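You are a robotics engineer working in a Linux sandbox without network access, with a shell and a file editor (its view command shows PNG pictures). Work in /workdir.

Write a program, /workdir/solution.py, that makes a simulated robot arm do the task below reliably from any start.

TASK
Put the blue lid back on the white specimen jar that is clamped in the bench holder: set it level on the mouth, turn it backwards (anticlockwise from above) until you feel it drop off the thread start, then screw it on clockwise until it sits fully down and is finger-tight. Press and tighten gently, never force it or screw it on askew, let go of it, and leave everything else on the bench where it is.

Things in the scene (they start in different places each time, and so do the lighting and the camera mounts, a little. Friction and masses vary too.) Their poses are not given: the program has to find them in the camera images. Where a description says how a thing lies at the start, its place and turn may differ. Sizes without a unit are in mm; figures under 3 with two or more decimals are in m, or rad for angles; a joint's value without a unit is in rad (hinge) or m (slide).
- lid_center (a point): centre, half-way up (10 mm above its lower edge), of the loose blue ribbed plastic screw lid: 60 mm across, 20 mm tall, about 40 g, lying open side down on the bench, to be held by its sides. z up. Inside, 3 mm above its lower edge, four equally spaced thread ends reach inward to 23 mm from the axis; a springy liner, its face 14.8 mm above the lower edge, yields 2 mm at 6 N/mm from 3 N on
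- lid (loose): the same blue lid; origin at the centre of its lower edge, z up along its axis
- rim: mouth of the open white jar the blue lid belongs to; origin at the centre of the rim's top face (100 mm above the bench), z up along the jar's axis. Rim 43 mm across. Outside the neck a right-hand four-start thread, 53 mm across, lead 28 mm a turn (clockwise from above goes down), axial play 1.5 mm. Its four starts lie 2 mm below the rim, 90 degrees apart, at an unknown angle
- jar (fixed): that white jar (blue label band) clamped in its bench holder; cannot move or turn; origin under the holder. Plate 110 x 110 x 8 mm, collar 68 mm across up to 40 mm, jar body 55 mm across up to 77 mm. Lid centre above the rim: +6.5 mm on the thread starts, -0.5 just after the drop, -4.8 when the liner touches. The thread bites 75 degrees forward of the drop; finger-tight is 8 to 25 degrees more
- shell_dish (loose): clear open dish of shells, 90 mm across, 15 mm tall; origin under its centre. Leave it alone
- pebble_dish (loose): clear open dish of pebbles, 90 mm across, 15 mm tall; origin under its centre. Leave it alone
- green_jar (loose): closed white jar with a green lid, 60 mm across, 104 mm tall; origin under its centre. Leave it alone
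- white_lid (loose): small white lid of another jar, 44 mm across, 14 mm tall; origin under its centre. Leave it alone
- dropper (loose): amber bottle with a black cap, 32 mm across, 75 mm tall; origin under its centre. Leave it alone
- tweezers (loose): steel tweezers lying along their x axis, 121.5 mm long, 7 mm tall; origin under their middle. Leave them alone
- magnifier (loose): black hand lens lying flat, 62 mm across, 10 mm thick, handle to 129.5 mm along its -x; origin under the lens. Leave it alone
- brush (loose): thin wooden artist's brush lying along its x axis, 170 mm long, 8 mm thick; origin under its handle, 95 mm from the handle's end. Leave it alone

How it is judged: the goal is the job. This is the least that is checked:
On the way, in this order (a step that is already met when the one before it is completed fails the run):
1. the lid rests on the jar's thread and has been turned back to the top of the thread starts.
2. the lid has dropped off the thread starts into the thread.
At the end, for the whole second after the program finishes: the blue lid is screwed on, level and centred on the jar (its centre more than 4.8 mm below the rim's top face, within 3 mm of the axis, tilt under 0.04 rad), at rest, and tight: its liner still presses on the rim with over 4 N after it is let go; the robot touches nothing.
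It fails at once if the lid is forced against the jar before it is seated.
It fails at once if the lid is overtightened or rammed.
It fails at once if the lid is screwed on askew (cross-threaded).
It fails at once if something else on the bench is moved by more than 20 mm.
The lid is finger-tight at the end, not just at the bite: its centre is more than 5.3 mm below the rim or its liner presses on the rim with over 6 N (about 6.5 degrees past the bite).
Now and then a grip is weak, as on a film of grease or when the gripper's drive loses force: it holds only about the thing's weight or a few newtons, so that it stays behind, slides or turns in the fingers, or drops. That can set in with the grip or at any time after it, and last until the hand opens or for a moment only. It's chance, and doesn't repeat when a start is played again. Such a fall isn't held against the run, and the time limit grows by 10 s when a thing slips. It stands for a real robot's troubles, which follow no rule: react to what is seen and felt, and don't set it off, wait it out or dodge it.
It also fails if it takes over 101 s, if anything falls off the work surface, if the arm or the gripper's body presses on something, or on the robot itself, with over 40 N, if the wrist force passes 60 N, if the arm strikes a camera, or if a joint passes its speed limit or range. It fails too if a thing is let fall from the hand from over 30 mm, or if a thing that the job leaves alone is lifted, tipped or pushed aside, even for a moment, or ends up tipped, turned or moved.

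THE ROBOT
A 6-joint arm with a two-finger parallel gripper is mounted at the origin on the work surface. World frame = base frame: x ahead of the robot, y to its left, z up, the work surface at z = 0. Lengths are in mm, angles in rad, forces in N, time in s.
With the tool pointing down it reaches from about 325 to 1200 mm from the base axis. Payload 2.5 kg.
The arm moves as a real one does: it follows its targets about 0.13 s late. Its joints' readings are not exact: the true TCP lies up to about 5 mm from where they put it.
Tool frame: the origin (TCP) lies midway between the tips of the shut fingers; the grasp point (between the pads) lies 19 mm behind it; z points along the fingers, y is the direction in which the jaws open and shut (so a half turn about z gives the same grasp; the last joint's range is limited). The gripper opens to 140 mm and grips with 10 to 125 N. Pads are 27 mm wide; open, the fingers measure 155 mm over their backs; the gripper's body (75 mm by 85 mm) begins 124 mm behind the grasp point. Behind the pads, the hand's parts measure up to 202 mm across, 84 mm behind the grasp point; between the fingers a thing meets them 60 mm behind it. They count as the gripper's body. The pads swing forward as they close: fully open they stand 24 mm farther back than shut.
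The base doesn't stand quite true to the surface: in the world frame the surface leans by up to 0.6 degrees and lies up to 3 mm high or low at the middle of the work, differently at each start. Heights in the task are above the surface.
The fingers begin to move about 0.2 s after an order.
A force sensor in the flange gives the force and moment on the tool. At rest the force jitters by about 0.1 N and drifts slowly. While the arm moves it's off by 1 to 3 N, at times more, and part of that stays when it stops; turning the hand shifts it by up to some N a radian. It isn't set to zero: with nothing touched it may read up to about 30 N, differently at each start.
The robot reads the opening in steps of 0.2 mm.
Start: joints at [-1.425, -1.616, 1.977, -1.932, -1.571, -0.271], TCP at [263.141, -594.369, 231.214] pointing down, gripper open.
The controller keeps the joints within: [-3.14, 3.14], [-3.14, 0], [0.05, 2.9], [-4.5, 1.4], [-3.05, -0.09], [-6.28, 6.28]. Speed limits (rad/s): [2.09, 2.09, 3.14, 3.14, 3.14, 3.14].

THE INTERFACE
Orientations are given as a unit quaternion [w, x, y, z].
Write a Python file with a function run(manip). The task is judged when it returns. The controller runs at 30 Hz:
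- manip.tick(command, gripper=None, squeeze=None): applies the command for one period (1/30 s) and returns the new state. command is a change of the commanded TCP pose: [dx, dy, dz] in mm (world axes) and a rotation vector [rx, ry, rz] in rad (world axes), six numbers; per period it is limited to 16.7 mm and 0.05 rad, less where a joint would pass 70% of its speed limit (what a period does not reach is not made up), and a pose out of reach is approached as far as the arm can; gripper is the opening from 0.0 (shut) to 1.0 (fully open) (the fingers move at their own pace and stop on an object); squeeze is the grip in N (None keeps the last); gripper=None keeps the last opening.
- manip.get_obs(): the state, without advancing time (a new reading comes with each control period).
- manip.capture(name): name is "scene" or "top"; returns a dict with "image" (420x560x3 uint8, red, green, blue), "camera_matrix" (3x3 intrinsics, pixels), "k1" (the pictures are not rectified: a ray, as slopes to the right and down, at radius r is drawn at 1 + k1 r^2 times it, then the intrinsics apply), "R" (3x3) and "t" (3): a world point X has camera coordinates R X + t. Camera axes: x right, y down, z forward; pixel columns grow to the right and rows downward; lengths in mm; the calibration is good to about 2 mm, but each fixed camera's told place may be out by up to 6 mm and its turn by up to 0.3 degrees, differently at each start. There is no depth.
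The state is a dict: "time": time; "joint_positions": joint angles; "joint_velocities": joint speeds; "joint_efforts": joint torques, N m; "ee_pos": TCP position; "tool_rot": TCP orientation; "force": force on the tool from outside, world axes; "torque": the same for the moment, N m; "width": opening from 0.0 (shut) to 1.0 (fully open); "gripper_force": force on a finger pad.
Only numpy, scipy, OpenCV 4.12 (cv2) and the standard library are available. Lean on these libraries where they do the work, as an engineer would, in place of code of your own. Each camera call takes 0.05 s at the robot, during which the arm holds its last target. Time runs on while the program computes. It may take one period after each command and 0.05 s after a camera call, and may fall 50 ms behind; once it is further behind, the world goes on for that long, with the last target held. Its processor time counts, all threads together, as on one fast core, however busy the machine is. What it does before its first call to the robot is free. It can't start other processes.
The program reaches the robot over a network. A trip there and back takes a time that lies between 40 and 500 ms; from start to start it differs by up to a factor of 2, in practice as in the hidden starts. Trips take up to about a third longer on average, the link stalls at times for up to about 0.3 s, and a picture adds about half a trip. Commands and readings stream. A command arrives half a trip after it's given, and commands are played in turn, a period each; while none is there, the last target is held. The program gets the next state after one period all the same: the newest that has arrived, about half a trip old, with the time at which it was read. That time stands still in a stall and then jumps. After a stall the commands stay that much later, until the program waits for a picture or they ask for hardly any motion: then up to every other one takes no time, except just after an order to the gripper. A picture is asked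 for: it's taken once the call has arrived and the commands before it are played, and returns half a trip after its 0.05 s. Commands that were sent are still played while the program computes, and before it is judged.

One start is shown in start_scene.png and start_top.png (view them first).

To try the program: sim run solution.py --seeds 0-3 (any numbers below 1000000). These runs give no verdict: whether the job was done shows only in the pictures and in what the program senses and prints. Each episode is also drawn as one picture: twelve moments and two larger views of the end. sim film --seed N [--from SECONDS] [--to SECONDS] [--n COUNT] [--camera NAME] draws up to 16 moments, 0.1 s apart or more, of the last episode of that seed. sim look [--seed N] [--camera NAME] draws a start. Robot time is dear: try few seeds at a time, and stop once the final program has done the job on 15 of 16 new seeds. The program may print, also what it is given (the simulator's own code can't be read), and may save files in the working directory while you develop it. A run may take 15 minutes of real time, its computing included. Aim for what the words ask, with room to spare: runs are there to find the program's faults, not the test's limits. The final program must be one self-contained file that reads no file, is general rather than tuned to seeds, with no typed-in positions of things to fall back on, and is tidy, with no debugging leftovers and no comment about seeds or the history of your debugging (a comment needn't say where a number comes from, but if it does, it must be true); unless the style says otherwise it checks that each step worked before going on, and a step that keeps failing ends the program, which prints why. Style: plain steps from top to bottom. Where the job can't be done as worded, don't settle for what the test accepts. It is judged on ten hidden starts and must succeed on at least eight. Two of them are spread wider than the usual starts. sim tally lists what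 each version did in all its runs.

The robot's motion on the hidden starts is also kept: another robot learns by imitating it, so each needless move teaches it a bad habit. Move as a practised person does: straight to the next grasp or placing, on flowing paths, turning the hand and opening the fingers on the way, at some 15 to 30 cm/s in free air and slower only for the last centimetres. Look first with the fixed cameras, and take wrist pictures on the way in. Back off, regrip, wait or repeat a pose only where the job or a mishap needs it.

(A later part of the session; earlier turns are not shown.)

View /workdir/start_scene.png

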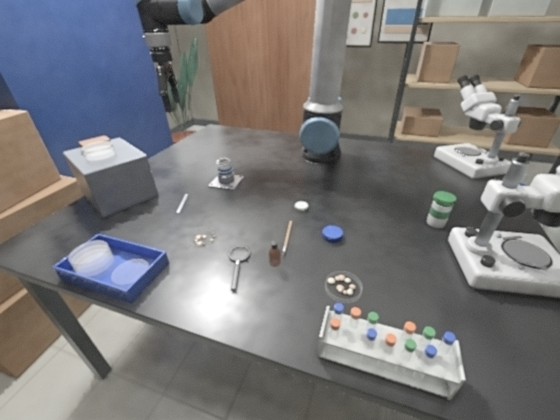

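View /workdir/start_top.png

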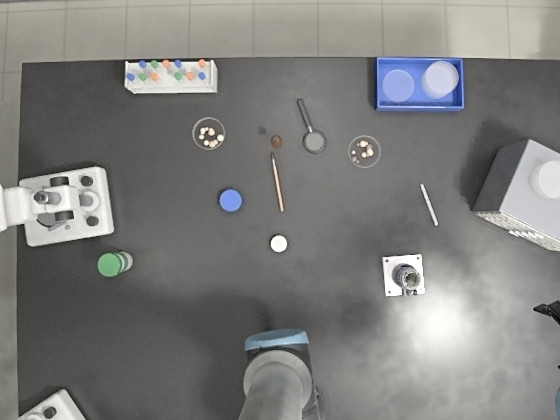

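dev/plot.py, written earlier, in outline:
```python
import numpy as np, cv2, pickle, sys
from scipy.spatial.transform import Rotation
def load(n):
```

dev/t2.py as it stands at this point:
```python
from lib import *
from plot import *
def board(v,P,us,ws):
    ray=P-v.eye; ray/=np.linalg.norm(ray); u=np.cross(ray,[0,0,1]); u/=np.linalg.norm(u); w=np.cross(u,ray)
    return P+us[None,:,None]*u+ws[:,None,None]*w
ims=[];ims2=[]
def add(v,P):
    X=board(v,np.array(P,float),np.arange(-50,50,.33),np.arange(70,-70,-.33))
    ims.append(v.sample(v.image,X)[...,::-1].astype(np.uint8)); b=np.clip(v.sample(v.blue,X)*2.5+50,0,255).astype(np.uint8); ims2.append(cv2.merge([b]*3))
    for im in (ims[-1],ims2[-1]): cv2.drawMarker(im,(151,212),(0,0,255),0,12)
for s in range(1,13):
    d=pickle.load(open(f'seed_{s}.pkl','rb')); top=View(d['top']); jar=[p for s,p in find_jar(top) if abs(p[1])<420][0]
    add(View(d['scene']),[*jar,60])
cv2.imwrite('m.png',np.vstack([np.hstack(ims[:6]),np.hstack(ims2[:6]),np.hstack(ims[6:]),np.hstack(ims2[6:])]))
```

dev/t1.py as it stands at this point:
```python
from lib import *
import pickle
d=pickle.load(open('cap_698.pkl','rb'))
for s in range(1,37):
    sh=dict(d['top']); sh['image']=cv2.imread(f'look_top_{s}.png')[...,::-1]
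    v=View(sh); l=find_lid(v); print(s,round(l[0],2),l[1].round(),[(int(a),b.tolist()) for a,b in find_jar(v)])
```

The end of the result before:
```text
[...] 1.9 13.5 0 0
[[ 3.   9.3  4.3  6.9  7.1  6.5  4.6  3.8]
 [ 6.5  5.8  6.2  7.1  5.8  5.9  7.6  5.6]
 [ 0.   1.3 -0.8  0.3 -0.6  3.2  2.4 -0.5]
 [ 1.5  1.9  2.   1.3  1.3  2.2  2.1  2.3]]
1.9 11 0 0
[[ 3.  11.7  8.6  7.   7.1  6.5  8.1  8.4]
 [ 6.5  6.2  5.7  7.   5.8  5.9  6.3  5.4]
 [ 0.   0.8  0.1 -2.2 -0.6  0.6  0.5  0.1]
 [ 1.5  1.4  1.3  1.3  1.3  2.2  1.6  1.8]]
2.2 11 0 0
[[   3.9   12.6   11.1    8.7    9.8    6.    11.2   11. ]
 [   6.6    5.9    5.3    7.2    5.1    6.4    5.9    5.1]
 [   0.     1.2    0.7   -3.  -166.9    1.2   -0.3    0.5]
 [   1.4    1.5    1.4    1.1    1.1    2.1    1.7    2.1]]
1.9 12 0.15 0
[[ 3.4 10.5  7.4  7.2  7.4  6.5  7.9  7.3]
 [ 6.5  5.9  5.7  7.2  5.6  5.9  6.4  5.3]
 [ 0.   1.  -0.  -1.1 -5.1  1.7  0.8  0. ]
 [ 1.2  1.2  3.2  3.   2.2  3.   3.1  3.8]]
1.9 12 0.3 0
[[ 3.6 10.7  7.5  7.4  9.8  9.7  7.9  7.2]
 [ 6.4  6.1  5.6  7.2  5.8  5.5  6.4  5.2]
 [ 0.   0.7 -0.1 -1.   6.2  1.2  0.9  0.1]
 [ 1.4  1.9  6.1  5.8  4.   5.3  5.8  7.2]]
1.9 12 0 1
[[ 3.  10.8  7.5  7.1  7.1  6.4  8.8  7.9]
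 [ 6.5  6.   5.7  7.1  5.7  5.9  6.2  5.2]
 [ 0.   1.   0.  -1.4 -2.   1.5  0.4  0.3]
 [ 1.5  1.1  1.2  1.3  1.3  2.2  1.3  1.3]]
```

```bash
cd /workdir; cat > dev/e2_body.py <<'E'
LEAD=28/2/np.pi
def rz(a): return np.array([[np.cos(a),-np.sin(a),0],[np.sin(a),np.cos(a),0],[0,0,1]])
def myaw(a):
    w,x,y,z=a.o['tool_rot']; return a.yaw+(2*np.arctan2(y,x)-a.yaw+np.pi)%(2*np.pi)-np.pi
def run(m):
    a=Arm(m)
    try:
        d=a.snap('start'); top=View(d['top']); sc=View(d['scene'])
        lid=find_lid(top)[1]; jar=np.array([430.,85.])
        v=sc.eye[:2]-lid; yaw=np.arctan2(v[1],v[0])-np.pi/2
        a.tag='go'; a.move([[*lid,200],[*lid,3]],yaw,gripper=.65)
        a.tag='close'; a.wait(.8,gripper=0.,squeeze=50); z0=a.p[2]
        v=sc.eye[:2]-jar; yaw=np.arctan2(v[1],v[0])-np.pi/2
        a.tag='carry'; a.move([[*lid,z0+160],[*jar,z0+160],[*jar,z0+104]],yaw); a.wait(.8)
        f0=a.F(8); T0=rz(-yaw)@f0[3:]
        def sense():
            T=a.o['torque']-rz(myaw(a))@T0; return a.o['force'][2]-f0[2],np.array([-T[1],T[0]])/.32,T[2]
        def ctl(dyaw=0,Fd=4,kz=14):
            Fz,G,Tz=sense(); y=a.yaw+dyaw
            dz=(Fz-Fd)/kz-.35*np.clip(1.5-Fz,0,1)
            t=a.o['ee_pos']+np.r_[G/5,dz+LEAD*(y-myaw(a))]; p=a.p+[0,0,LEAD*dyaw]
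            a.step(p+.5*(t-p),y); return Fz,G,Tz
        def land():
            a.tag='land'; n=0
            for i in range(300):
                Fz,G,Tz=ctl(); n=n+1 if Fz>2.5 else 0
                if n>35: break
            print('landed',i/30,(a.p-[0,0,z0]).round(1),round(Fz,1),G.round(1))
        land(); c=a.p[:2].copy(); a.snap('on',('scene',))
        for off in ([0,5],[-5,0],[8,0],[-3,-7]):
            a.tag='up'; a.move([[*a.p[:2],z0+103]]); a.move([[*(c+off),z0+103]]); a.wait(.3); land()
        a.tag='up'; a.move([[*a.p[:2],z0+103]]); a.move([[*c,z0+103]]); land()
        a.tag='back'; s0=a.p[2]-LEAD*a.yaw; n=0
        for i in range(200):
            Fz,G,Tz=ctl(np.radians(.67)); n=n+1 if Fz<1.5 else 0
            if n>3 and a.p[2]-LEAD*a.yaw<s0-1.5: break
        yd=myaw(a); print('drop',np.degrees(yd-yaw),a.p[2]-z0); land(); a.snap('dropped',('scene',))
        if a.p[2]-LEAD*a.yaw<s0-5:
            a.tag='fwd'
            while a.yaw>yd-np.radians(95):
                Fz,G,Tz=ctl(-np.radians(.67 if a.yaw>yd-1.2 else .3))
                if Tz>.35: break
            print('tight',np.degrees(yd-a.yaw),a.p[2]-z0,Tz)
            a.tag='hold'
            for i in range(20): ctl()
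        a.tag='open'; a.wait(.8,gripper=.65); a.move([a.p+[0,0,80]]); a.wait(.3); a.snap('end')
    finally: a.save('e2')
E
cat dev/lib.py dev/arm.py dev/e2_body.py > dev/e2.py; sim run dev/e2.py --seeds 2
cd dev; cat > p2.py <<'E'
from plot import *
D,p=load('e2'); i=np.argmax(D['tag']=='land'); F=D['force']-D['force'][i-5:i].mean(0); T=D['torque']-D['torque'][i-5:i].mean(0)
b=D['time'][np.argmax(D['tag']=='back')]
for m,o in (((D['time']>D['time'][i])&(D['time']<b),'m.png'),((D['time']>b-1)&(D['tag']!='open'),'m2.png')):
  plot(D['time'][m],[('F',F[m]),('G',np.c_[-T[m,1],T[m,0]]/.32),('Tz',T[m,2]),('z',D['ee_pos'][m,2]-3),('s',D['ee_pos'][m,2]-4.456*D['yaw'][m]),('xy',D['ee_pos'][m,:2]-[430,85]),('yaw',np.degrees(D['yaw'][m]))],D['tag'][m],out=o)
E
python3 p2.py
```

View /workdir/dev/m.png

View /workdir/dev/m2.png

```text
seed 2: ran (96.42 s, 0.12 s of it while the program computed)
  peaks (forces smoothed over 0.04 s; joint_speed as a share of its limit): {'wrist_N': 11.37, 'joint_speed': 0.2}
  printed:
    landed 9.966666666666667 [432.4  84.2  99.7] 2.0 [-0.4  0.1]
    landed 9.966666666666667 [434.3  87.4  99.8] 2.3 [-0.6  0.1]
    landed 9.966666666666667 [431.6  83.6  99.9] 2.1 [-0.4  0.1]
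    landed 9.966666666666667 [439.4  84.1 100.2] 2.1 [-0.6  0.1]
    landed 9.966666666666667 [430.   77.2 102.1] 2.2 [-0.5  0.1]
    landed 9.966666666666667 [433.3  82.4  99.5] 2.3 [-0.5  0.1]
    drop 20.708016291940343 100.00926408429292
    landed 9.966666666666667 [434.4  83.2  93.4] 2.5 [-1.2  0.2]
    tight 95.04801629194094 87.0376694323096 0.05121394092141781
seed 2 drawn, picture: /workdir/pics/film_15_2.png
1 run
```

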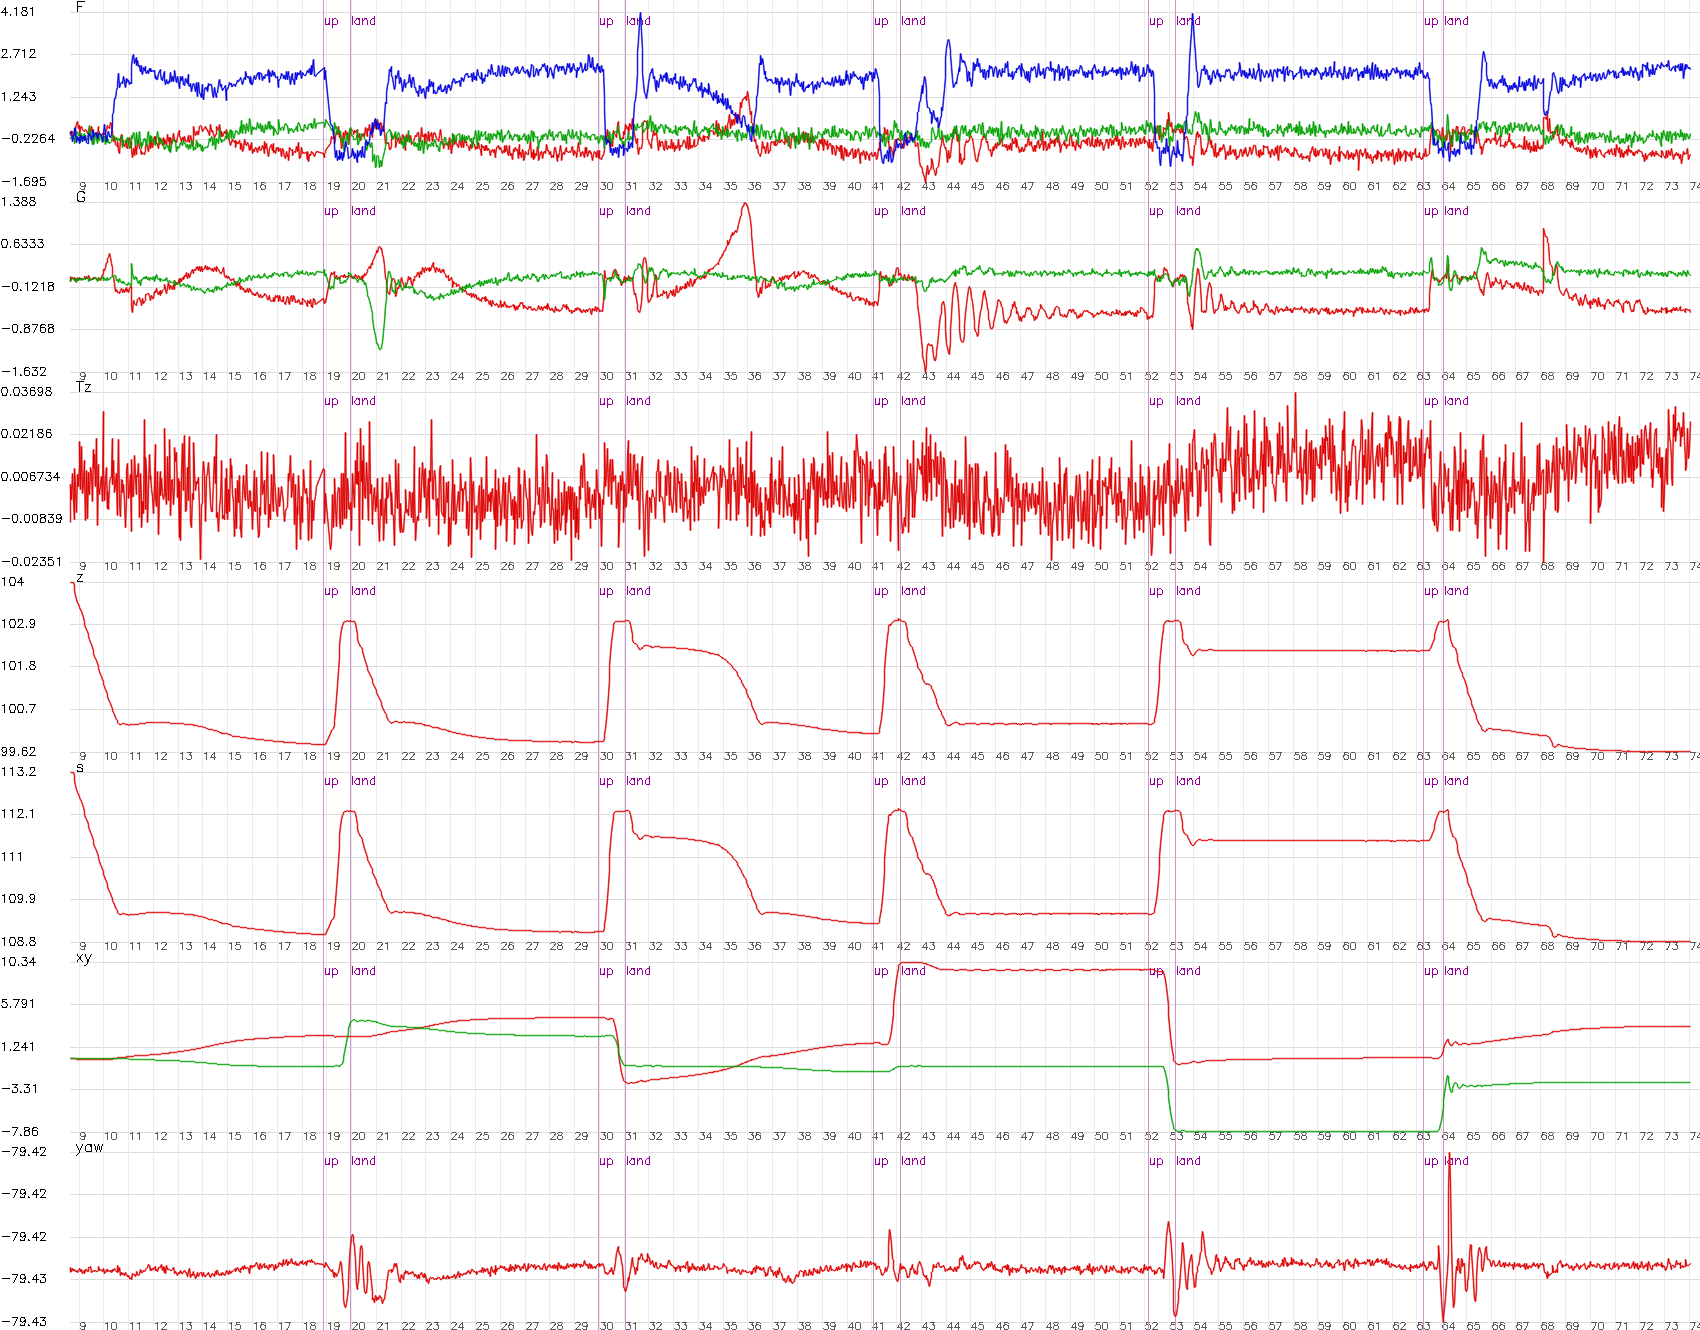

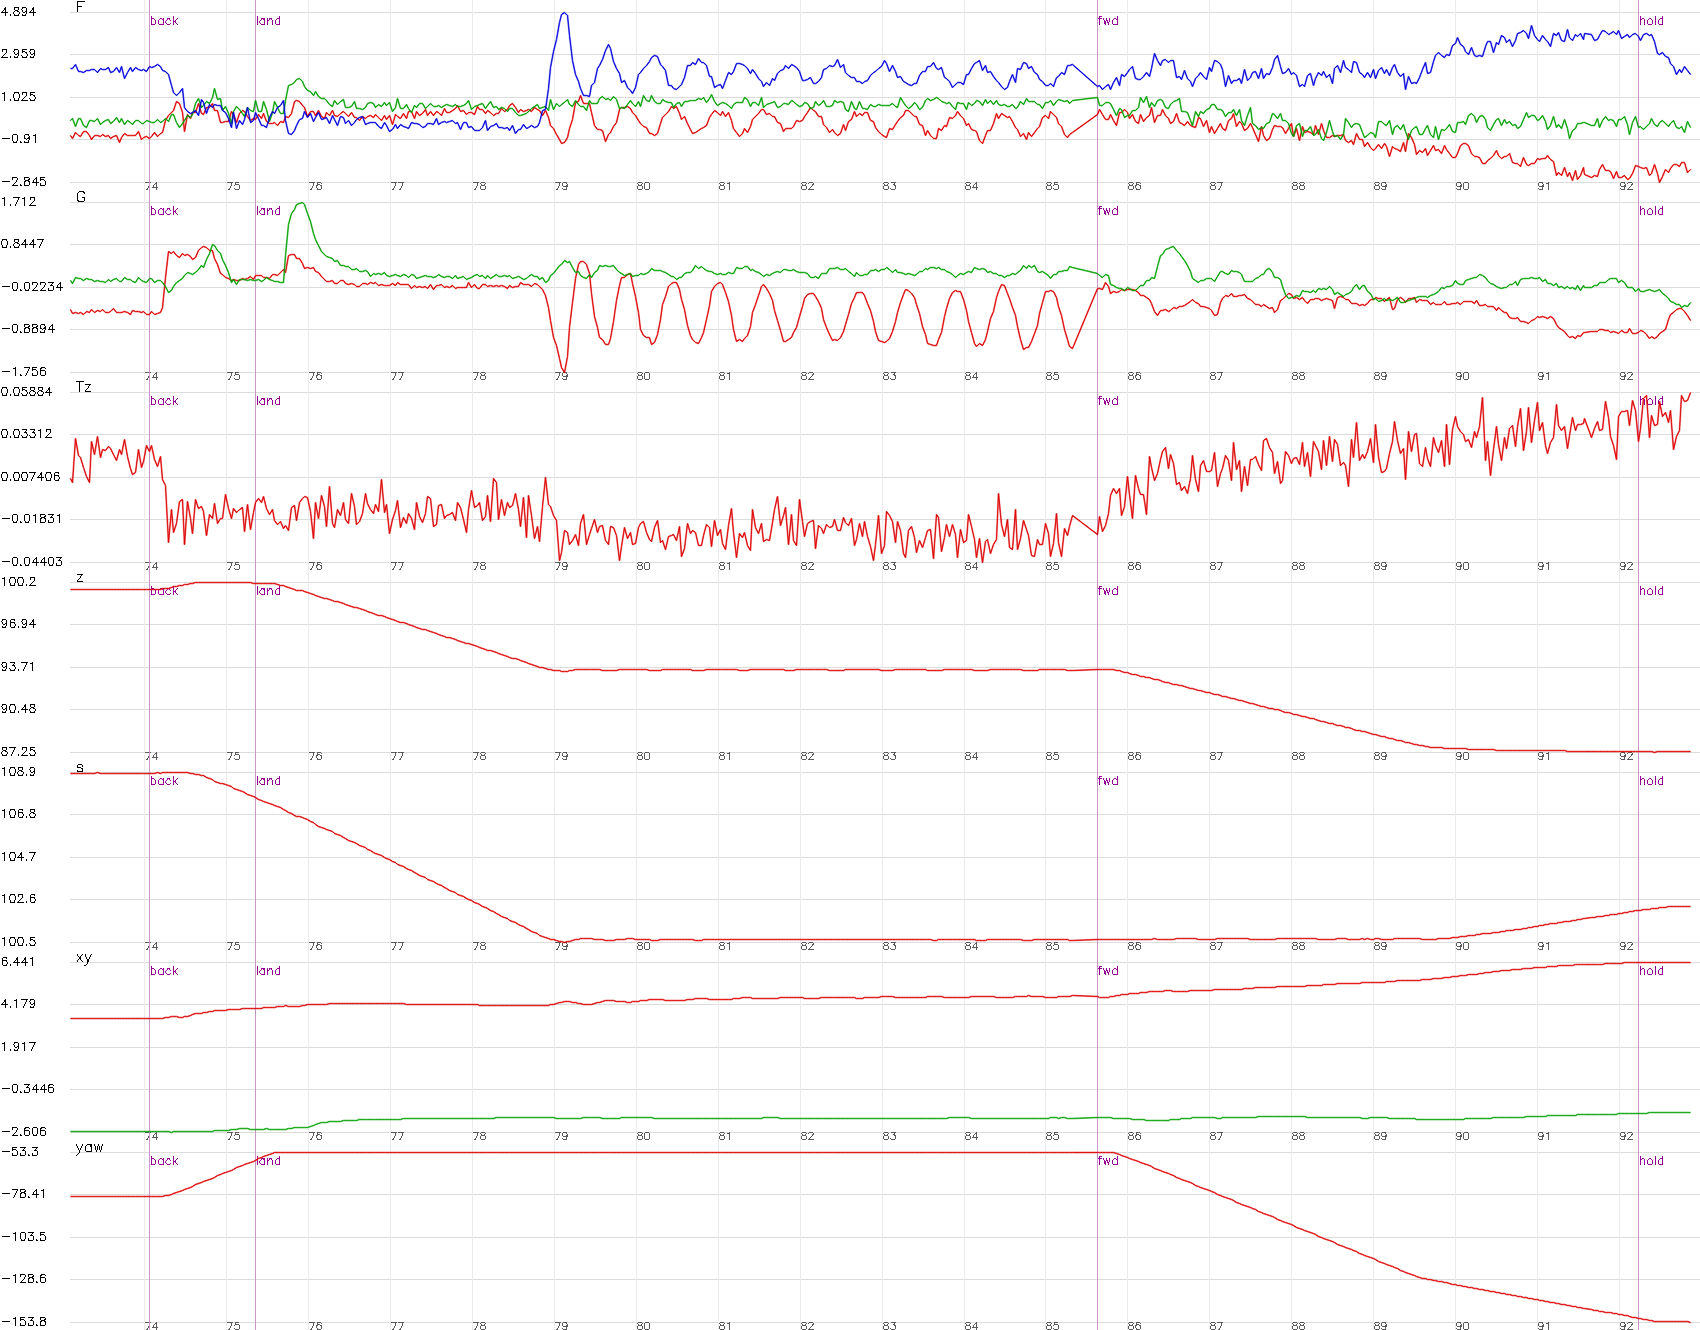

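```bash
cd /workdir; cat > solution.py <<'E'
"""Put the blue lid on the clamped specimen jar and screw it finger-tight.

The fixed cameras bring the lid to within a few millimetres of the mouth; the
rest is done by feel.  Units: mm, rad, N, N m, s.
"""
from collections import deque

import cv2
import numpy as np
from scipy.interpolate import BSpline
from scipy.optimize import least_squares

DT = 1 / 30
DEG = np.pi / 180

LID_RADIUS = 30.0
LID_HEIGHT = 20.0
RIM_HEIGHT = 100.0
PITCH = 7.0                   # between neighbouring threads: the depth of the drop
LEAD = 28 / (2 * np.pi)       # rise per radian turned anticlockwise
LINER_ANGLE = 55 * DEG        # forward of the drop, the liner touches
BITE_ANGLE = 75 * DEG         # forward of the drop, the thread bites

OPENING = 90 / 140            # fingers clear of the lid
SQUEEZE = 50.0
GRASP_Z = 3.5                 # TCP height that puts the pads on the lid's upper two thirds
HOVER = 15.0                  # lid's lower edge above the rim while aiming
LEVER = 0.32                  # m from the force sensor to the held lid
PRESS = 5.0                   # force setting with which the lid is held against the jar
TRIES = 3


class Failure(Exception):
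    """The job cannot go on."""


class Mishap(Exception):
    """A step went wrong in a way that a fresh grip may put right."""


def heading(angle):
    return np.array([np.cos(angle), np.sin(angle)])


def rotated(vector, angle):
    return vector[0] * heading(angle) + vector[1] * heading(angle + np.pi / 2)


# ---------------------------------------------------------------- seeing

class View:
    """A picture and the geometry of the camera that took it."""

    def __init__(self, shot):
        self.K, self.R, self.t = (np.asarray(shot[k], float) for k in ("camera_matrix", "R", "t"))
        self.k1 = float(shot["k1"])
        self.eye = -self.R.T @ self.t
        red, green, blue = cv2.split(np.asarray(shot["image"], np.float32))
        self.grey = (red + green + blue) / 3
        self.blue = blue - (red + green) / 2

    def project(self, points):
        camera = np.asarray(points, float) @ self.R.T + self.t
        ray = camera[..., :2] / camera[..., 2:]
        ray = ray * (1 + self.k1 * (ray ** 2).sum(-1, keepdims=True))
        return ray * np.diag(self.K)[:2] + self.K[:2, 2]

    def unproject(self, pixels, z):
        """The xy at which the pixels' rays meet the level z."""
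        pixels = np.asarray(pixels, float)
        ray = cv2.undistortPoints(pixels.reshape(-1, 1, 2), self.K, np.array([self.k1, 0, 0, 0]))
        ray = np.c_[ray[:, 0], np.ones(len(ray))] @ self.R
        return (self.eye[:2] + ray[:, :2] * (z - self.eye[2]) / ray[:, 2:]).reshape(pixels.shape)

    def plan(self, channel, xs, ys, z):
        """The channel resampled on the grid xs by ys at the level z."""
        x, y = np.meshgrid(xs, ys, indexing="ij")
        pixels = self.project(np.dstack([x, y, np.full(x.shape, z)])).astype(np.float32)
        return cv2.remap(channel, pixels, None, cv2.INTER_LINEAR, borderMode=cv2.BORDER_REPLICATE)

    def bearing(self, xy):
        """Direction from xy towards the camera."""
        return np.arctan2(self.eye[1] - xy[1], self.eye[0] - xy[0])

    def steepness(self, xy, z):
        """Rise per horizontal millimetre of the line of sight to a point."""
        return (self.eye[2] - z) / np.linalg.norm(self.eye[:2] - xy)


class Patch:
    """The pixels round a point, to which outlines of simple solids are fitted.

    A model is a list of outlines, from back to front.  Each gets whatever linear
    shading suits the picture best, so a fit does not depend on the lighting.
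    """

    def __init__(self, view, point, radius):
        half = int(radius * view.K[0, 0] / np.linalg.norm(point - view.eye)) + 1
        centre = np.round(view.project(point))
        self.size = 2 * half + 1
        self.inside = np.hypot(*np.mgrid[-half:half + 1, -half:half + 1]) <= half + 0.5
        self.grey, self.blue = (cv2.getRectSubPix(channel, (self.size,) * 2, tuple(centre))[self.inside]
                                for channel in (view.grey, view.blue))
        fine = (np.arange(2 * self.size) - 0.5) / 2 - half
        offsets = np.dstack(np.meshgrid(fine, fine))
        self.shading = np.dstack([np.ones(offsets.shape[:2]), offsets / half]).astype(np.float32)
        # The ray of each sub-pixel passes through foot + slope * z at the height z.
        foot = view.unproject(centre + offsets, 0.0)
        self.foot = foot @ [1, 1j]
        self.slope = (view.eye[:2] - foot) @ [1, 1j] / view.eye[2] + 1e-9

    @staticmethod
    def soft(distance):
        return np.clip(0.5 - distance / 2, 0, 1).astype(np.float32)

    def cylinder(self, xy, radius, low, high):
        foot = self.foot - complex(*xy)
        z = np.clip(-(foot / self.slope).real, low, high)
        return self.soft(np.abs(foot + self.slope * z) - radius)

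    def square(self, xy, yaw, half, z):
        local = (self.foot + self.slope * z - complex(*xy)) * np.exp(-1j * yaw)
        return self.soft(np.maximum(np.abs(local.real), np.abs(local.imag)) - half)

    def post(self, xy, half):
        return self.soft(np.abs(((self.foot - complex(*xy)) / self.slope).imag * self.slope) - half)

    def misfit(self, outlines, grey, blue):
        """Residuals of a model in brightness and blueness, with the given weights."""
        free, regions = np.ones(self.foot.shape, np.float32), []
        for outline in outlines[::-1] + [1]:
            seen = free * outline
            free = free - seen
            regions.append(seen[..., None] * self.shading)
        regions = cv2.resize(np.dstack(regions), (self.size,) * 2, interpolation=cv2.INTER_AREA)
        residuals = []
        # The cameras blur colour far more than brightness.
        for weight, values, blur in ((grey, self.grey, 0.5), (blue, self.blue, 1.9)):
            if weight:
                basis = cv2.GaussianBlur(regions, (0, 0), blur)[self.inside].astype(float)
                tones = np.linalg.solve(basis.T @ basis + 1e-3 * np.eye(basis.shape[1]), basis.T @ values)
                residuals.append(weight * (basis @ tones - values))
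        return np.concatenate(residuals)

    def fit(self, model, guess, grey=0.0, blue=0.0):
        """The parameters (all in mm), near the guess, at which model(parameters) fits best."""
        def residuals(change):
            return np.r_[self.misfit(model(guess + change), grey, blue), 0.1 * change]

        def jacobian(change):
            here = residuals(change)
            return np.stack([(residuals(change + 0.2 * unit) - here) / 0.2 for unit in np.eye(len(change))], 1)

        return guess + least_squares(residuals, np.zeros(len(guess)), jacobian, x_scale=3, loss="soft_l1",
                                     f_scale=10, ftol=1e-3, max_nfev=15).x


def spot_lid(view):
    """Rough xy of the blue blob that has the outline of the lid lying on the bench, or None."""
    ring = LID_RADIUS * heading(np.linspace(0, 2 * np.pi, 24)).T
    best, best_overlap = None, 0.72
    for threshold in (15, 25, 40):
        blobs, _ = cv2.findContours((view.blue > threshold).astype(np.uint8), cv2.RETR_EXTERNAL,
                                    cv2.CHAIN_APPROX_SIMPLE)
        for blob in blobs:
            moments = cv2.moments(blob)
            area = moments["m00"]
            if not 80 < area < 1500:
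                continue
            xy = view.unproject([moments["m10"] / area, moments["m01"] / area], LID_HEIGHT / 2)
            if not (xy[0] > 0 and 280 < np.linalg.norm(xy) < 1000):
                continue
            edges = [[*point, z] for point in xy + ring for z in (0, LID_HEIGHT)]
            outline = cv2.convexHull(view.project(edges).astype(np.float32))
            hull = cv2.convexHull(blob.astype(np.float32))
            common = cv2.intersectConvexConvex(outline, hull)[0] * area / cv2.contourArea(hull)
            overlap = common / (area + cv2.contourArea(outline) - common)
            if overlap > best_overlap:
                best, best_overlap = xy, overlap
    return best


def fit_lid(view, xy, z, yaw=None):
    """Where the lid is seen if its lower edge is at the height z.

    With the yaw of the hand that holds it, the nearer pad is fitted as well.
    Returns the lid's xy and its offset from the pads along the tool's x axis.
    """
    def model(p):
        outlines = [patch.cylinder(p[:2], LID_RADIUS, z, z + LID_HEIGHT),
                    patch.cylinder(p[:2], LID_RADIUS, z + LID_HEIGHT, z + LID_HEIGHT)]
        if yaw is not None:
            aslant = view.bearing(xy) - yaw
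            pad = p[:2] + rotated([-p[2], np.copysign(LID_RADIUS + 3, np.sin(aslant))], yaw)
            outlines.append(patch.post(pad, 11.5 * abs(np.sin(aslant)) + 3.75 * abs(np.cos(aslant))))
        return outlines

    found = np.r_[xy, 0.0]
    for _ in range(2):
        patch = Patch(view, np.r_[found[:2], z + 14], 44)
        found = patch.fit(model, found, blue=1)
    return found[:2], found[2]


def spot_jar(top, scene):
    """Rough xy of the jar: from above a bright ring round a dark mouth, from the side a blue label."""
    xs, ys = np.arange(200, 950, 2.5), np.arange(-600, 600, 2.5)
    radius = 2.5 * np.hypot(*np.mgrid[-10:11, -10:11])
    ring, mouth = (radius > 19) & (radius < 25), radius < 13
    score = cv2.filter2D(top.plan(top.grey, xs, ys, RIM_HEIGHT), -1, ring / ring.sum() - mouth / mouth.sum())
    best, best_score = None, 200.0
    for _ in range(8):
        i, j = np.unravel_index(score.argmax(), score.shape)
        xy = np.array([xs[i], ys[j]])
        front = xy + 27 * heading(scene.bearing(xy))
        column = [scene.plan(scene.blue, front[:1], front[1] + np.arange(-10, 11, 5), z).mean()
                  for z in range(20, 96, 4)]
        label = max(column[k] - max(column[k - 6], column[k + 6]) for k in range(6, len(column) - 6))
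        if score[i, j] * min(label, 8) > best_score:
            best, best_score = xy, score[i, j] * min(label, 8)
        score[max(i - 12, 0):i + 12, max(j - 12, 0):j + 12] = 0
    return best


def fit_jar_from_above(top, xy):
    def model(p):
        return [patch.square(p[:2], p[2] / 55, 55, 8), patch.cylinder(p[:2], 34, 8, 40),
                patch.cylinder(p[:2], 27, 40, 96), patch.cylinder(p[:2], 17, RIM_HEIGHT, RIM_HEIGHT)]

    patch = Patch(top, np.r_[xy, 20], 80)
    guess = min((np.r_[xy, arc] for arc in range(0, 86, 11)),
                key=lambda p: np.abs(patch.misfit(model(p), 1, 0)).sum())
    return patch.fit(model, guess, grey=1)[:2]


def fit_jar_from_side(scene, xy):
    # Radius and heights of the collar, the label's three stripes, the body, the thread, its top and the mouth.
    parts = [(34, 8, 40), (27.5, 40, 53), (27.5, 53, 60.5), (27.5, 60.5, 69.5), (27.5, 69.5, 77),
             (26, 77, 96), (26, 94, 97), (17, RIM_HEIGHT, RIM_HEIGHT)]

    def model(p):
        return [patch.cylinder(p, *part) for part in parts]

    patch = Patch(scene, np.r_[xy, 70], 55)
    guess = min((xy + rotated([depth, 0], scene.bearing(xy)) for depth in range(-12, 13, 6)),
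                key=lambda p: np.abs(patch.misfit(model(p), 1, 2)).sum())
    return patch.fit(model, guess, grey=1, blue=2)


def clear_yaw(top, lid, wanted):
    """The hand yaw nearest to the wanted one at which the fingers stay clear of the lid's neighbours."""
    span = np.arange(-150, 151, 2.0)
    plan = top.plan(top.grey, lid[0] + span, lid[1] + span, 10).astype(np.uint8)
    things = cv2.absdiff(plan, cv2.medianBlur(plan, 21)) > 16
    things &= np.hypot(*np.meshgrid(span, span)) > LID_RADIUS + 10
    room = 2 * cv2.distanceTransform((~things).astype(np.uint8), cv2.DIST_L2, 5)

    def merit(turn):
        def least_room(reaches):
            cells = np.outer(np.r_[reaches, -reaches], heading(wanted + turn + np.pi / 2)) / 2 + len(span) // 2
            return room[tuple(np.round(cells).astype(int).T)].min()

        fingers, knuckles = least_room(np.arange(44, 56, 4)), least_room(np.arange(60, 92, 6))
        return min(fingers, 30) + 0.3 * min(knuckles, 25) - 4 * abs(turn)

    return wanted + max(np.arange(-90, 90, 5) * DEG, key=merit)


# ---------------------------------------------------------------- moving

class Arm:
    """The arm with its hand pointing down.

    `pos` and `yaw` are the commanded pose.  `pos` is the TCP moved by `offset`
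    along the tool's x axis, so that a held lid turns about its own axis.
    """

    def __init__(self, manip):
        self.manip = manip
        self.state = manip.get_obs()
        self.offset = 0.0
        self.yaw = 0.0
        self.pos, self.yaw = self.measured()
        self.recent = deque([self.state], maxlen=6)
        self.tare()

    def measured(self):
        _, x, y, _ = self.state["tool_rot"]
        yaw = self.yaw + (2 * np.arctan2(y, x) - self.yaw + np.pi) % (2 * np.pi) - np.pi
        return self.state["ee_pos"] + np.r_[self.offset * heading(yaw), 0], yaw

    def set_offset(self, offset):
        self.pos = self.pos + np.r_[(offset - self.offset) * heading(self.yaw), 0]
        self.offset = offset

    def step(self, pos, yaw, **grip):
        shift = pos - self.pos - np.r_[self.offset * (heading(yaw) - heading(self.yaw)), 0]
        self.state = self.manip.tick([*shift, 0.0, 0.0, yaw - self.yaw], **grip)
        self.pos, self.yaw = np.array(pos, float), yaw
        self.recent.append(self.state)

    def wait_for(self, condition, seconds, **grip):
        for _ in range(round(seconds / DT)):
            self.step(self.pos, self.yaw, **grip)
            if condition():
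                return True
        return False

    def arrived(self):
        return np.linalg.norm(self.measured()[0] - self.pos) < 0.5

    def move(self, points, yaw=None, speed=280.0, ease=0.6, stop=lambda: False, **grip):
        """Sweep along the spline that the points steer, turning on the way; brake early if stop()."""
        points = np.vstack([self.pos, *points])
        degree = min(len(points) - 1, 2)
        knots = np.r_[[0] * degree, np.linspace(0, 1, len(points) - degree + 1), [1] * degree]
        curve = BSpline(knots, points, degree)(np.linspace(0, 1, 200))
        arc = np.r_[0, np.cumsum(np.linalg.norm(np.diff(curve, axis=0), axis=1) + 1e-9)]
        turn = 0.0 if yaw is None else yaw - self.yaw
        share = np.linspace(0, 1, int(max(arc[-1] / speed, abs(turn) / 0.95) / DT) + 2)
        poses = np.c_[np.stack([np.interp(share * arc[-1], arc, axis) for axis in curve.T], 1),
                      self.yaw + turn * np.minimum(share / 0.8, 1)]
        # A moving average over the poses rounds off starting and stopping.
        weights = np.hanning(round(ease / DT) + 2)[1:-1]
        window = deque([poses[0]] * len(weights), maxlen=len(weights))
        index, last, remaining = 0, len(poses) - 1, len(weights)
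        while remaining:
            if stop():
                last = index
            index = min(index + 1, last)
            remaining -= index == last
            window.append(poses[index])
            pose = np.average(window, axis=0, weights=weights)
            self.step(pose[:3], pose[3], **grip)

    def look(self, camera):
        return View(self.manip.capture(camera))

    def width(self):
        return 140 * self.state["width"]

    def holding(self):
        return 50 < self.width() < 66

    def tare(self):
        """Take the latest readings as those of a hand that touches nothing."""
        torque = np.mean([state["torque"] for state in self.recent], axis=0)
        self.zero_press = np.mean([state["force"][2] for state in self.recent])
        self.zero_moment = rotated(torque, -self.measured()[1])  # this bias turns with the hand
        self.zero_twist = torque[2]

    def press(self):
        return self.state["force"][2] - self.zero_press

    def twist(self):
        return np.mean([state["torque"][2] for state in list(self.recent)[-3:]]) - self.zero_twist

    def side_force(self):
        """Sideways force on the lid, from the moments, which are less noisy than the forces."""
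        moment = self.state["torque"][:2] - rotated(self.zero_moment, self.measured()[1])
        return np.array([-moment[1], moment[0]]) / LEVER

    def comply(self, rate, press=PRESS, lead=LEAD, **grip):
        """One period of turning at the rate, following the thread, pressing lightly and yielding sideways.

        The targets are tied to the measured pose, so a late link slows the hand
        down instead of driving it into the jar.
        """
        pos, yaw = self.measured()
        new_yaw = self.yaw + rate * DT
        sink = (press - self.press()) / 16 + 0.5 * np.clip(0.4 * press - self.press(), 0, 1)
        height = self.pos[2] + lead * rate * DT
        height += 0.5 * (pos[2] - sink + lead * (new_yaw - yaw) - height)
        # A lid that turns off centre drags at right angles to the way it has to go.
        force = rotated(self.side_force(), np.clip(2 * rate, -0.7, 0.7))
        size = np.linalg.norm(force) + 1e-9
        ahead = self.pos[:2] - pos[:2] + force / size * np.clip(size - 0.3, 0, 2.5) * DT
        ahead *= min(1, 0.6 / (np.linalg.norm(ahead) + 1e-9))
        self.step(np.r_[pos[:2] + ahead, height], new_yaw, **grip)


# ---------------------------------------------------------------- the steps

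class Bench:
    """Where each camera sees the jar and the lid; their frames differ by several millimetres."""

    def __init__(self, arm):
        self.top, self.scene = arm.look("top"), arm.look("scene")
        lid, jar = spot_lid(self.top), spot_jar(self.top, self.scene)
        if lid is None or jar is None:
            raise Failure("the cameras show no " + ("blue lid" if lid is None else "open jar"))
        self.lid_top, _ = fit_lid(self.top, lid, 0)
        self.lid_scene, _ = fit_lid(self.scene, self.lid_top, 0)
        self.disagreement = self.lid_scene - self.lid_top
        self.jar_top = fit_jar_from_above(self.top, jar)
        self.jar_scene = fit_jar_from_side(self.scene, self.jar_top + self.disagreement)

    def facing(self, xy):
        """The hand yaw that shows the scene camera one pad in front of the lid."""
        return self.scene.bearing(xy) - np.pi / 2


def grip(arm):
    arm.wait_for(lambda: arm.state["gripper_force"] > SQUEEZE / 2 or arm.width() < 45, 1.5,
                 gripper=0.0, squeeze=SQUEEZE)
    if not arm.holding():
        raise Mishap("the fingers did not close on the lid")


def pick_up_lid(arm, bench):
    """Grip the lid.  Returns the TCP's xy that should put it over the jar at this yaw."""
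    across = heading(bench.facing(bench.lid_top))
    xy = bench.lid_top + 0.5 * (bench.disagreement @ across) * across
    yaw = clear_yaw(bench.top, bench.lid_top, bench.facing(xy))
    height = min(arm.pos[2], 190)
    arm.move([[*xy, height], [*xy, 0.4 * height], [*xy, GRASP_Z]], yaw, gripper=OPENING)
    grip(arm)
    # The jaws have pushed the lid to their middle by as much as camera and arm disagree.
    seen, _ = fit_lid(arm.look("scene"), bench.lid_scene, 0, yaw)
    jaws = heading(yaw + np.pi / 2)
    pushed = np.clip((seen - bench.lid_scene) @ jaws, -12, 12)
    print("DBG pick", xy.round(1), round(np.degrees(yaw - bench.facing(xy))), (seen - bench.lid_scene).round(1), round(pushed, 1), arm.width())
    return bench.jar_top + xy - bench.lid_top - pushed * jaws


def carry_to_jar(arm, bench, jar):
    """Bring the lid over the mouth and check it there with the scene camera."""
    xy, grasp_yaw = arm.pos[:2], arm.yaw
    z = GRASP_Z + RIM_HEIGHT + HOVER
    arm.move([[*xy, 30], [*xy, z + 25], [*jar, z + 25], [*jar, z]], bench.facing(jar),
             stop=lambda: not arm.holding())
    arm.wait_for(arm.arrived, 1.0)
    if not arm.holding():
        raise Mishap("the lid slipped out of the fingers")
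    scene = arm.look("scene")
    seen, offset = fit_lid(scene, bench.jar_scene, RIM_HEIGHT + HOVER, arm.yaw)
    arm.set_offset(offset)
    # The scene camera is sure of left and right, but cannot tell nearer from lower.
    bearing = scene.bearing(jar)
    by_top = rotated(jar + offset * heading(grasp_yaw) - arm.pos[:2], -bearing)
    by_scene = rotated(bench.jar_scene - seen, -bearing)
    shift = by_top + [0.3, 0.7] * np.clip(by_scene - by_top, -8, 8)
    lower = (shift[0] - by_scene[0]) * scene.steepness(jar, z)
    print("DBG aim", arm.pos.round(2).tolist(), round(bearing, 3), "top", by_top.round(1), "scene", by_scene.round(1), "e", round(offset, 1), "lower", round(lower, 1))
    arm.dbg = (arm.pos.copy(), bearing)
    target = arm.pos[:2] + rotated(shift, bearing)
    arm.move([[*target, z - HOVER + max(lower, -2) + 3]], speed=60, ease=0.4)
    arm.wait_for(arm.arrived, 1.0)
    arm.tare()


def turn_back_to_drop(arm):
    """Set the lid on the thread and turn it back until it drops.  Returns the yaw of the drop."""
    start_z, start_yaw = arm.pos[2], arm.yaw
    yaws, heights = [], []      # while the lid rests on the jar
    crest, rate = None, 0.0
    for _ in range(round(25 / DT)):
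        pos, yaw = arm.measured()
        level = pos[2] - LEAD * yaw     # constant while the lid rides on one thread
        resting = arm.press() > 2.0
        if resting:
            yaws.append(yaw)
            heights.append(pos[2])
            climbed = pos[2] - np.interp(yaw - 20 * DEG, yaws, heights)
            if yaw - yaws[0] > 20 * DEG and climbed > 0.7 * LEAD * 20 * DEG:
                crest = (level, yaw)
            elif crest and crest[0] - level > PITCH - 1.3:
                print("DBG drop", round(arm.state["time"], 1), "fall", round(crest[0] - level, 2), "turned", round(np.degrees(crest[1] - start_yaw)), round(np.degrees(yaw - crest[1])), "centre", rotated(arm.pos[:2] - arm.dbg[0][:2], -arm.dbg[1]).round(1), "rim", round(crest[0] + LEAD * crest[1] + 3.5 - 103.5, 1))
                return crest[1]
        if not arm.holding() or pos[2] < start_z - 22 or (crest and crest[0] - level > PITCH + 2):
            raise Mishap("the lid slid in the fingers")
        if yaw - start_yaw > 230 * DEG:
            break
        rate += 0.25 * (30 * DEG * resting - rate)
        arm.comply(rate)
    raise Mishap("the lid did not drop into the thread")


def screw_on(arm, drop_yaw):
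    rate = 0.0
    while drop_yaw - arm.yaw < 93 * DEG and arm.twist() < 0.45:
        angle = drop_yaw - arm.yaw
        rate += 0.2 * (-(35 if angle < 50 * DEG else 14) * DEG - rate)
        arm.comply(rate, PRESS if angle < 45 * DEG else 3.0, 0 if LINER_ANGLE < angle < BITE_ANGLE else LEAD)
    for _ in range(12):
        arm.comply(0, 3.0)
    print("DBG tight", round(np.degrees(drop_yaw - arm.yaw), 1), round(arm.twist(), 3))


def let_go(arm):
    if not arm.wait_for(lambda: arm.width() > 75, 2.0, gripper=OPENING):
        raise Failure("the fingers did not open")
    arm.move([arm.pos + [0, 0, 70]], speed=200)


def run(manip):
    arm = Arm(manip)
    try:
        bench = Bench(arm)
        jar = pick_up_lid(arm, bench)
        carry_to_jar(arm, bench, jar)
        drop_yaw = turn_back_to_drop(arm)
        screw_on(arm, drop_yaw)
        let_go(arm)
        arm.look("scene")
    except (Failure, Mishap) as why:
        print("Stopped:", why)
E
cat > dev/wrap.py <<'E'

import pickle as _pk, sys as _sys
_run=run
class _M:
    def __init__(s,m): s.m=m; s.log=[]; s.pics=[]; s.o=m.get_obs(); s.p=np.array(s.o['ee_pos']); s.y=2*np.arctan2(s.o['tool_rot'][2],s.o['tool_rot'][1]); s.f=s.o['force']
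    def tag(s):
        f=_sys._getframe(2)
        while f and 'self' in f.f_locals: f=f.f_back
        return f.f_code.co_name if f else ''
    def get_obs(s): return s.m.get_obs()
    def tick(s,c,**k):
        t=s.tag(); c,k=_hook(s,t,c,k); s.o=s.m.tick(c,**k); s.p=s.p+c[:3]; s.y+=c[5]; s.log.append((t,s.p,s.y,s.o)); return s.o
    def capture(s,n):
        d=s.m.capture(n); s.pics.append((s.tag(),s.p,s.y,s.o,{n:d})); return d
def _hook(s,t,c,k): return c,k
def run(m):
    w=_M(m)
    try: _run(w)
    finally:
        n='r%05d'%int(abs(w.f[0])*1000); print('DBG log',n); _pk.dump((w.log,w.pics),open('/workdir/dev/'+n+'.pkl','wb'))
E
cat > dev/go.sh <<'E'
cd /workdir; cat solution.py dev/wrap.py $2 > dev/try.py; sim run dev/try.py --seeds $1 | grep -v -e 'printed:' -e ' drawn' | sed 's/(forces smoothed.*limit)//' | tee -a dev/all.log
E
cat > dev/t6.py <<'E'
import sys; sys.path.insert(0,'/workdir')
from solution import *
import pickle,time
class A:
    def look(s,n): return View(d[n])
ims=[]
for s in range(1,13):
    d=pickle.load(open(f'seed_{s}.pkl','rb')); t=time.process_time(); b=Bench(A()); y=clear_yaw(b.top,b.lid_top,b.facing(b.lid_top))
    print(s,b.lid_top.round(1),b.disagreement.round(1),b.jar_top.round(1),(b.jar_scene-b.jar_top).round(1),spot_lid(b.scene),round(time.process_time()-t,2))
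for s in range(1,37):
    sh=dict(d['top']); sh['image']=cv2.imread(f'look_top_{s}.png')[...,::-1]; v=View(sh); l=spot_lid(v)
    y=clear_yaw(v,l,b.facing(l)); im=sh['image'][...,::-1].copy()
    for sg in (1,-1): cv2.polylines(im,[v.project([[*(l+rotated([a,sg*c],y)),10] for a,c in ((-13,45),(13,45),(13,53),(-13,53))]).round().astype(np.int32)],True,(0,0,255))
    u=v.project([*l,0]).astype(int); ims.append(cv2.resize(im[u[1]-50:u[1]+50,u[0]-50:u[0]+50],None,fx=2,fy=2))
cv2.imwrite('m.png',np.vstack([np.hstack(ims[i:i+9]) for i in range(0,36,9)]))
E
cd dev; OMP_NUM_THREADS=1 python3 t6.py
```

View /workdir/dev/m.png

```text
1 [623.8 333.6] [ 9.6 -9.7] [ 459.6 -301.3] [10.9 -6.7] [631.11087523 323.99319924] 0.43
2 [ 622.5 -181. ] [-0.7  7.2] [439.3  87.4] [-5.7  3.9] [ 620.74684253 -173.57456736] 0.37
3 [418.7  74.7] [6.7 5.9] [ 552.3 -180.2] [3.6 7.7] [424.5060247  81.3288351] 0.31
4 [512.7 -83. ] [-11.9  -8.4] [590.7 295.2] [-2.6 -1.9] [497.96325059 -93.94665709] 0.33
5 [514.9 277.6] [-5.7 -2.4] [ 528.8 -204.9] [ 0.6 -5.1] [506.05730481 276.36760629] 0.26
6 [537.3 -90.5] [-0.7 -1.3] [487.8 154. ] [-0.8 -0.8] [533.50134694 -93.47942976] 0.36
7 [469.3 302.5] [-9.8  5.6] [ 630.  -124.5] [-6.8  2. ] [460.04651228 308.89666588] 0.32
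8 [ 486.3 -172.1] [3.2 1.7] [432.8 178.3] [6.9 2.7] [ 490.02404438 -170.31569293] 0.29
9 [473.8  87.2] [-11.8  -0.7] [ 582.4 -108.1] [-8.9  0.7] [458.63897236  86.56083124] 0.28
10 [ 531.3 -166.8] [-1.8  1.8] [583.6  98. ] [-3.2  2.9] [ 525.41109683 -166.37606902] 0.31
11 [ 447.9 -237.1] [ 3.2 -3.5] [374.7 263.6] [ 8.1 -1.1] [ 451.00986325 -241.51512459] 0.3
12 [570.4 345.1] [ 7.2 -2.7] [ 617.5 -211.2] [7.  1.7] [575.05721082 341.77794075] 0.3
```

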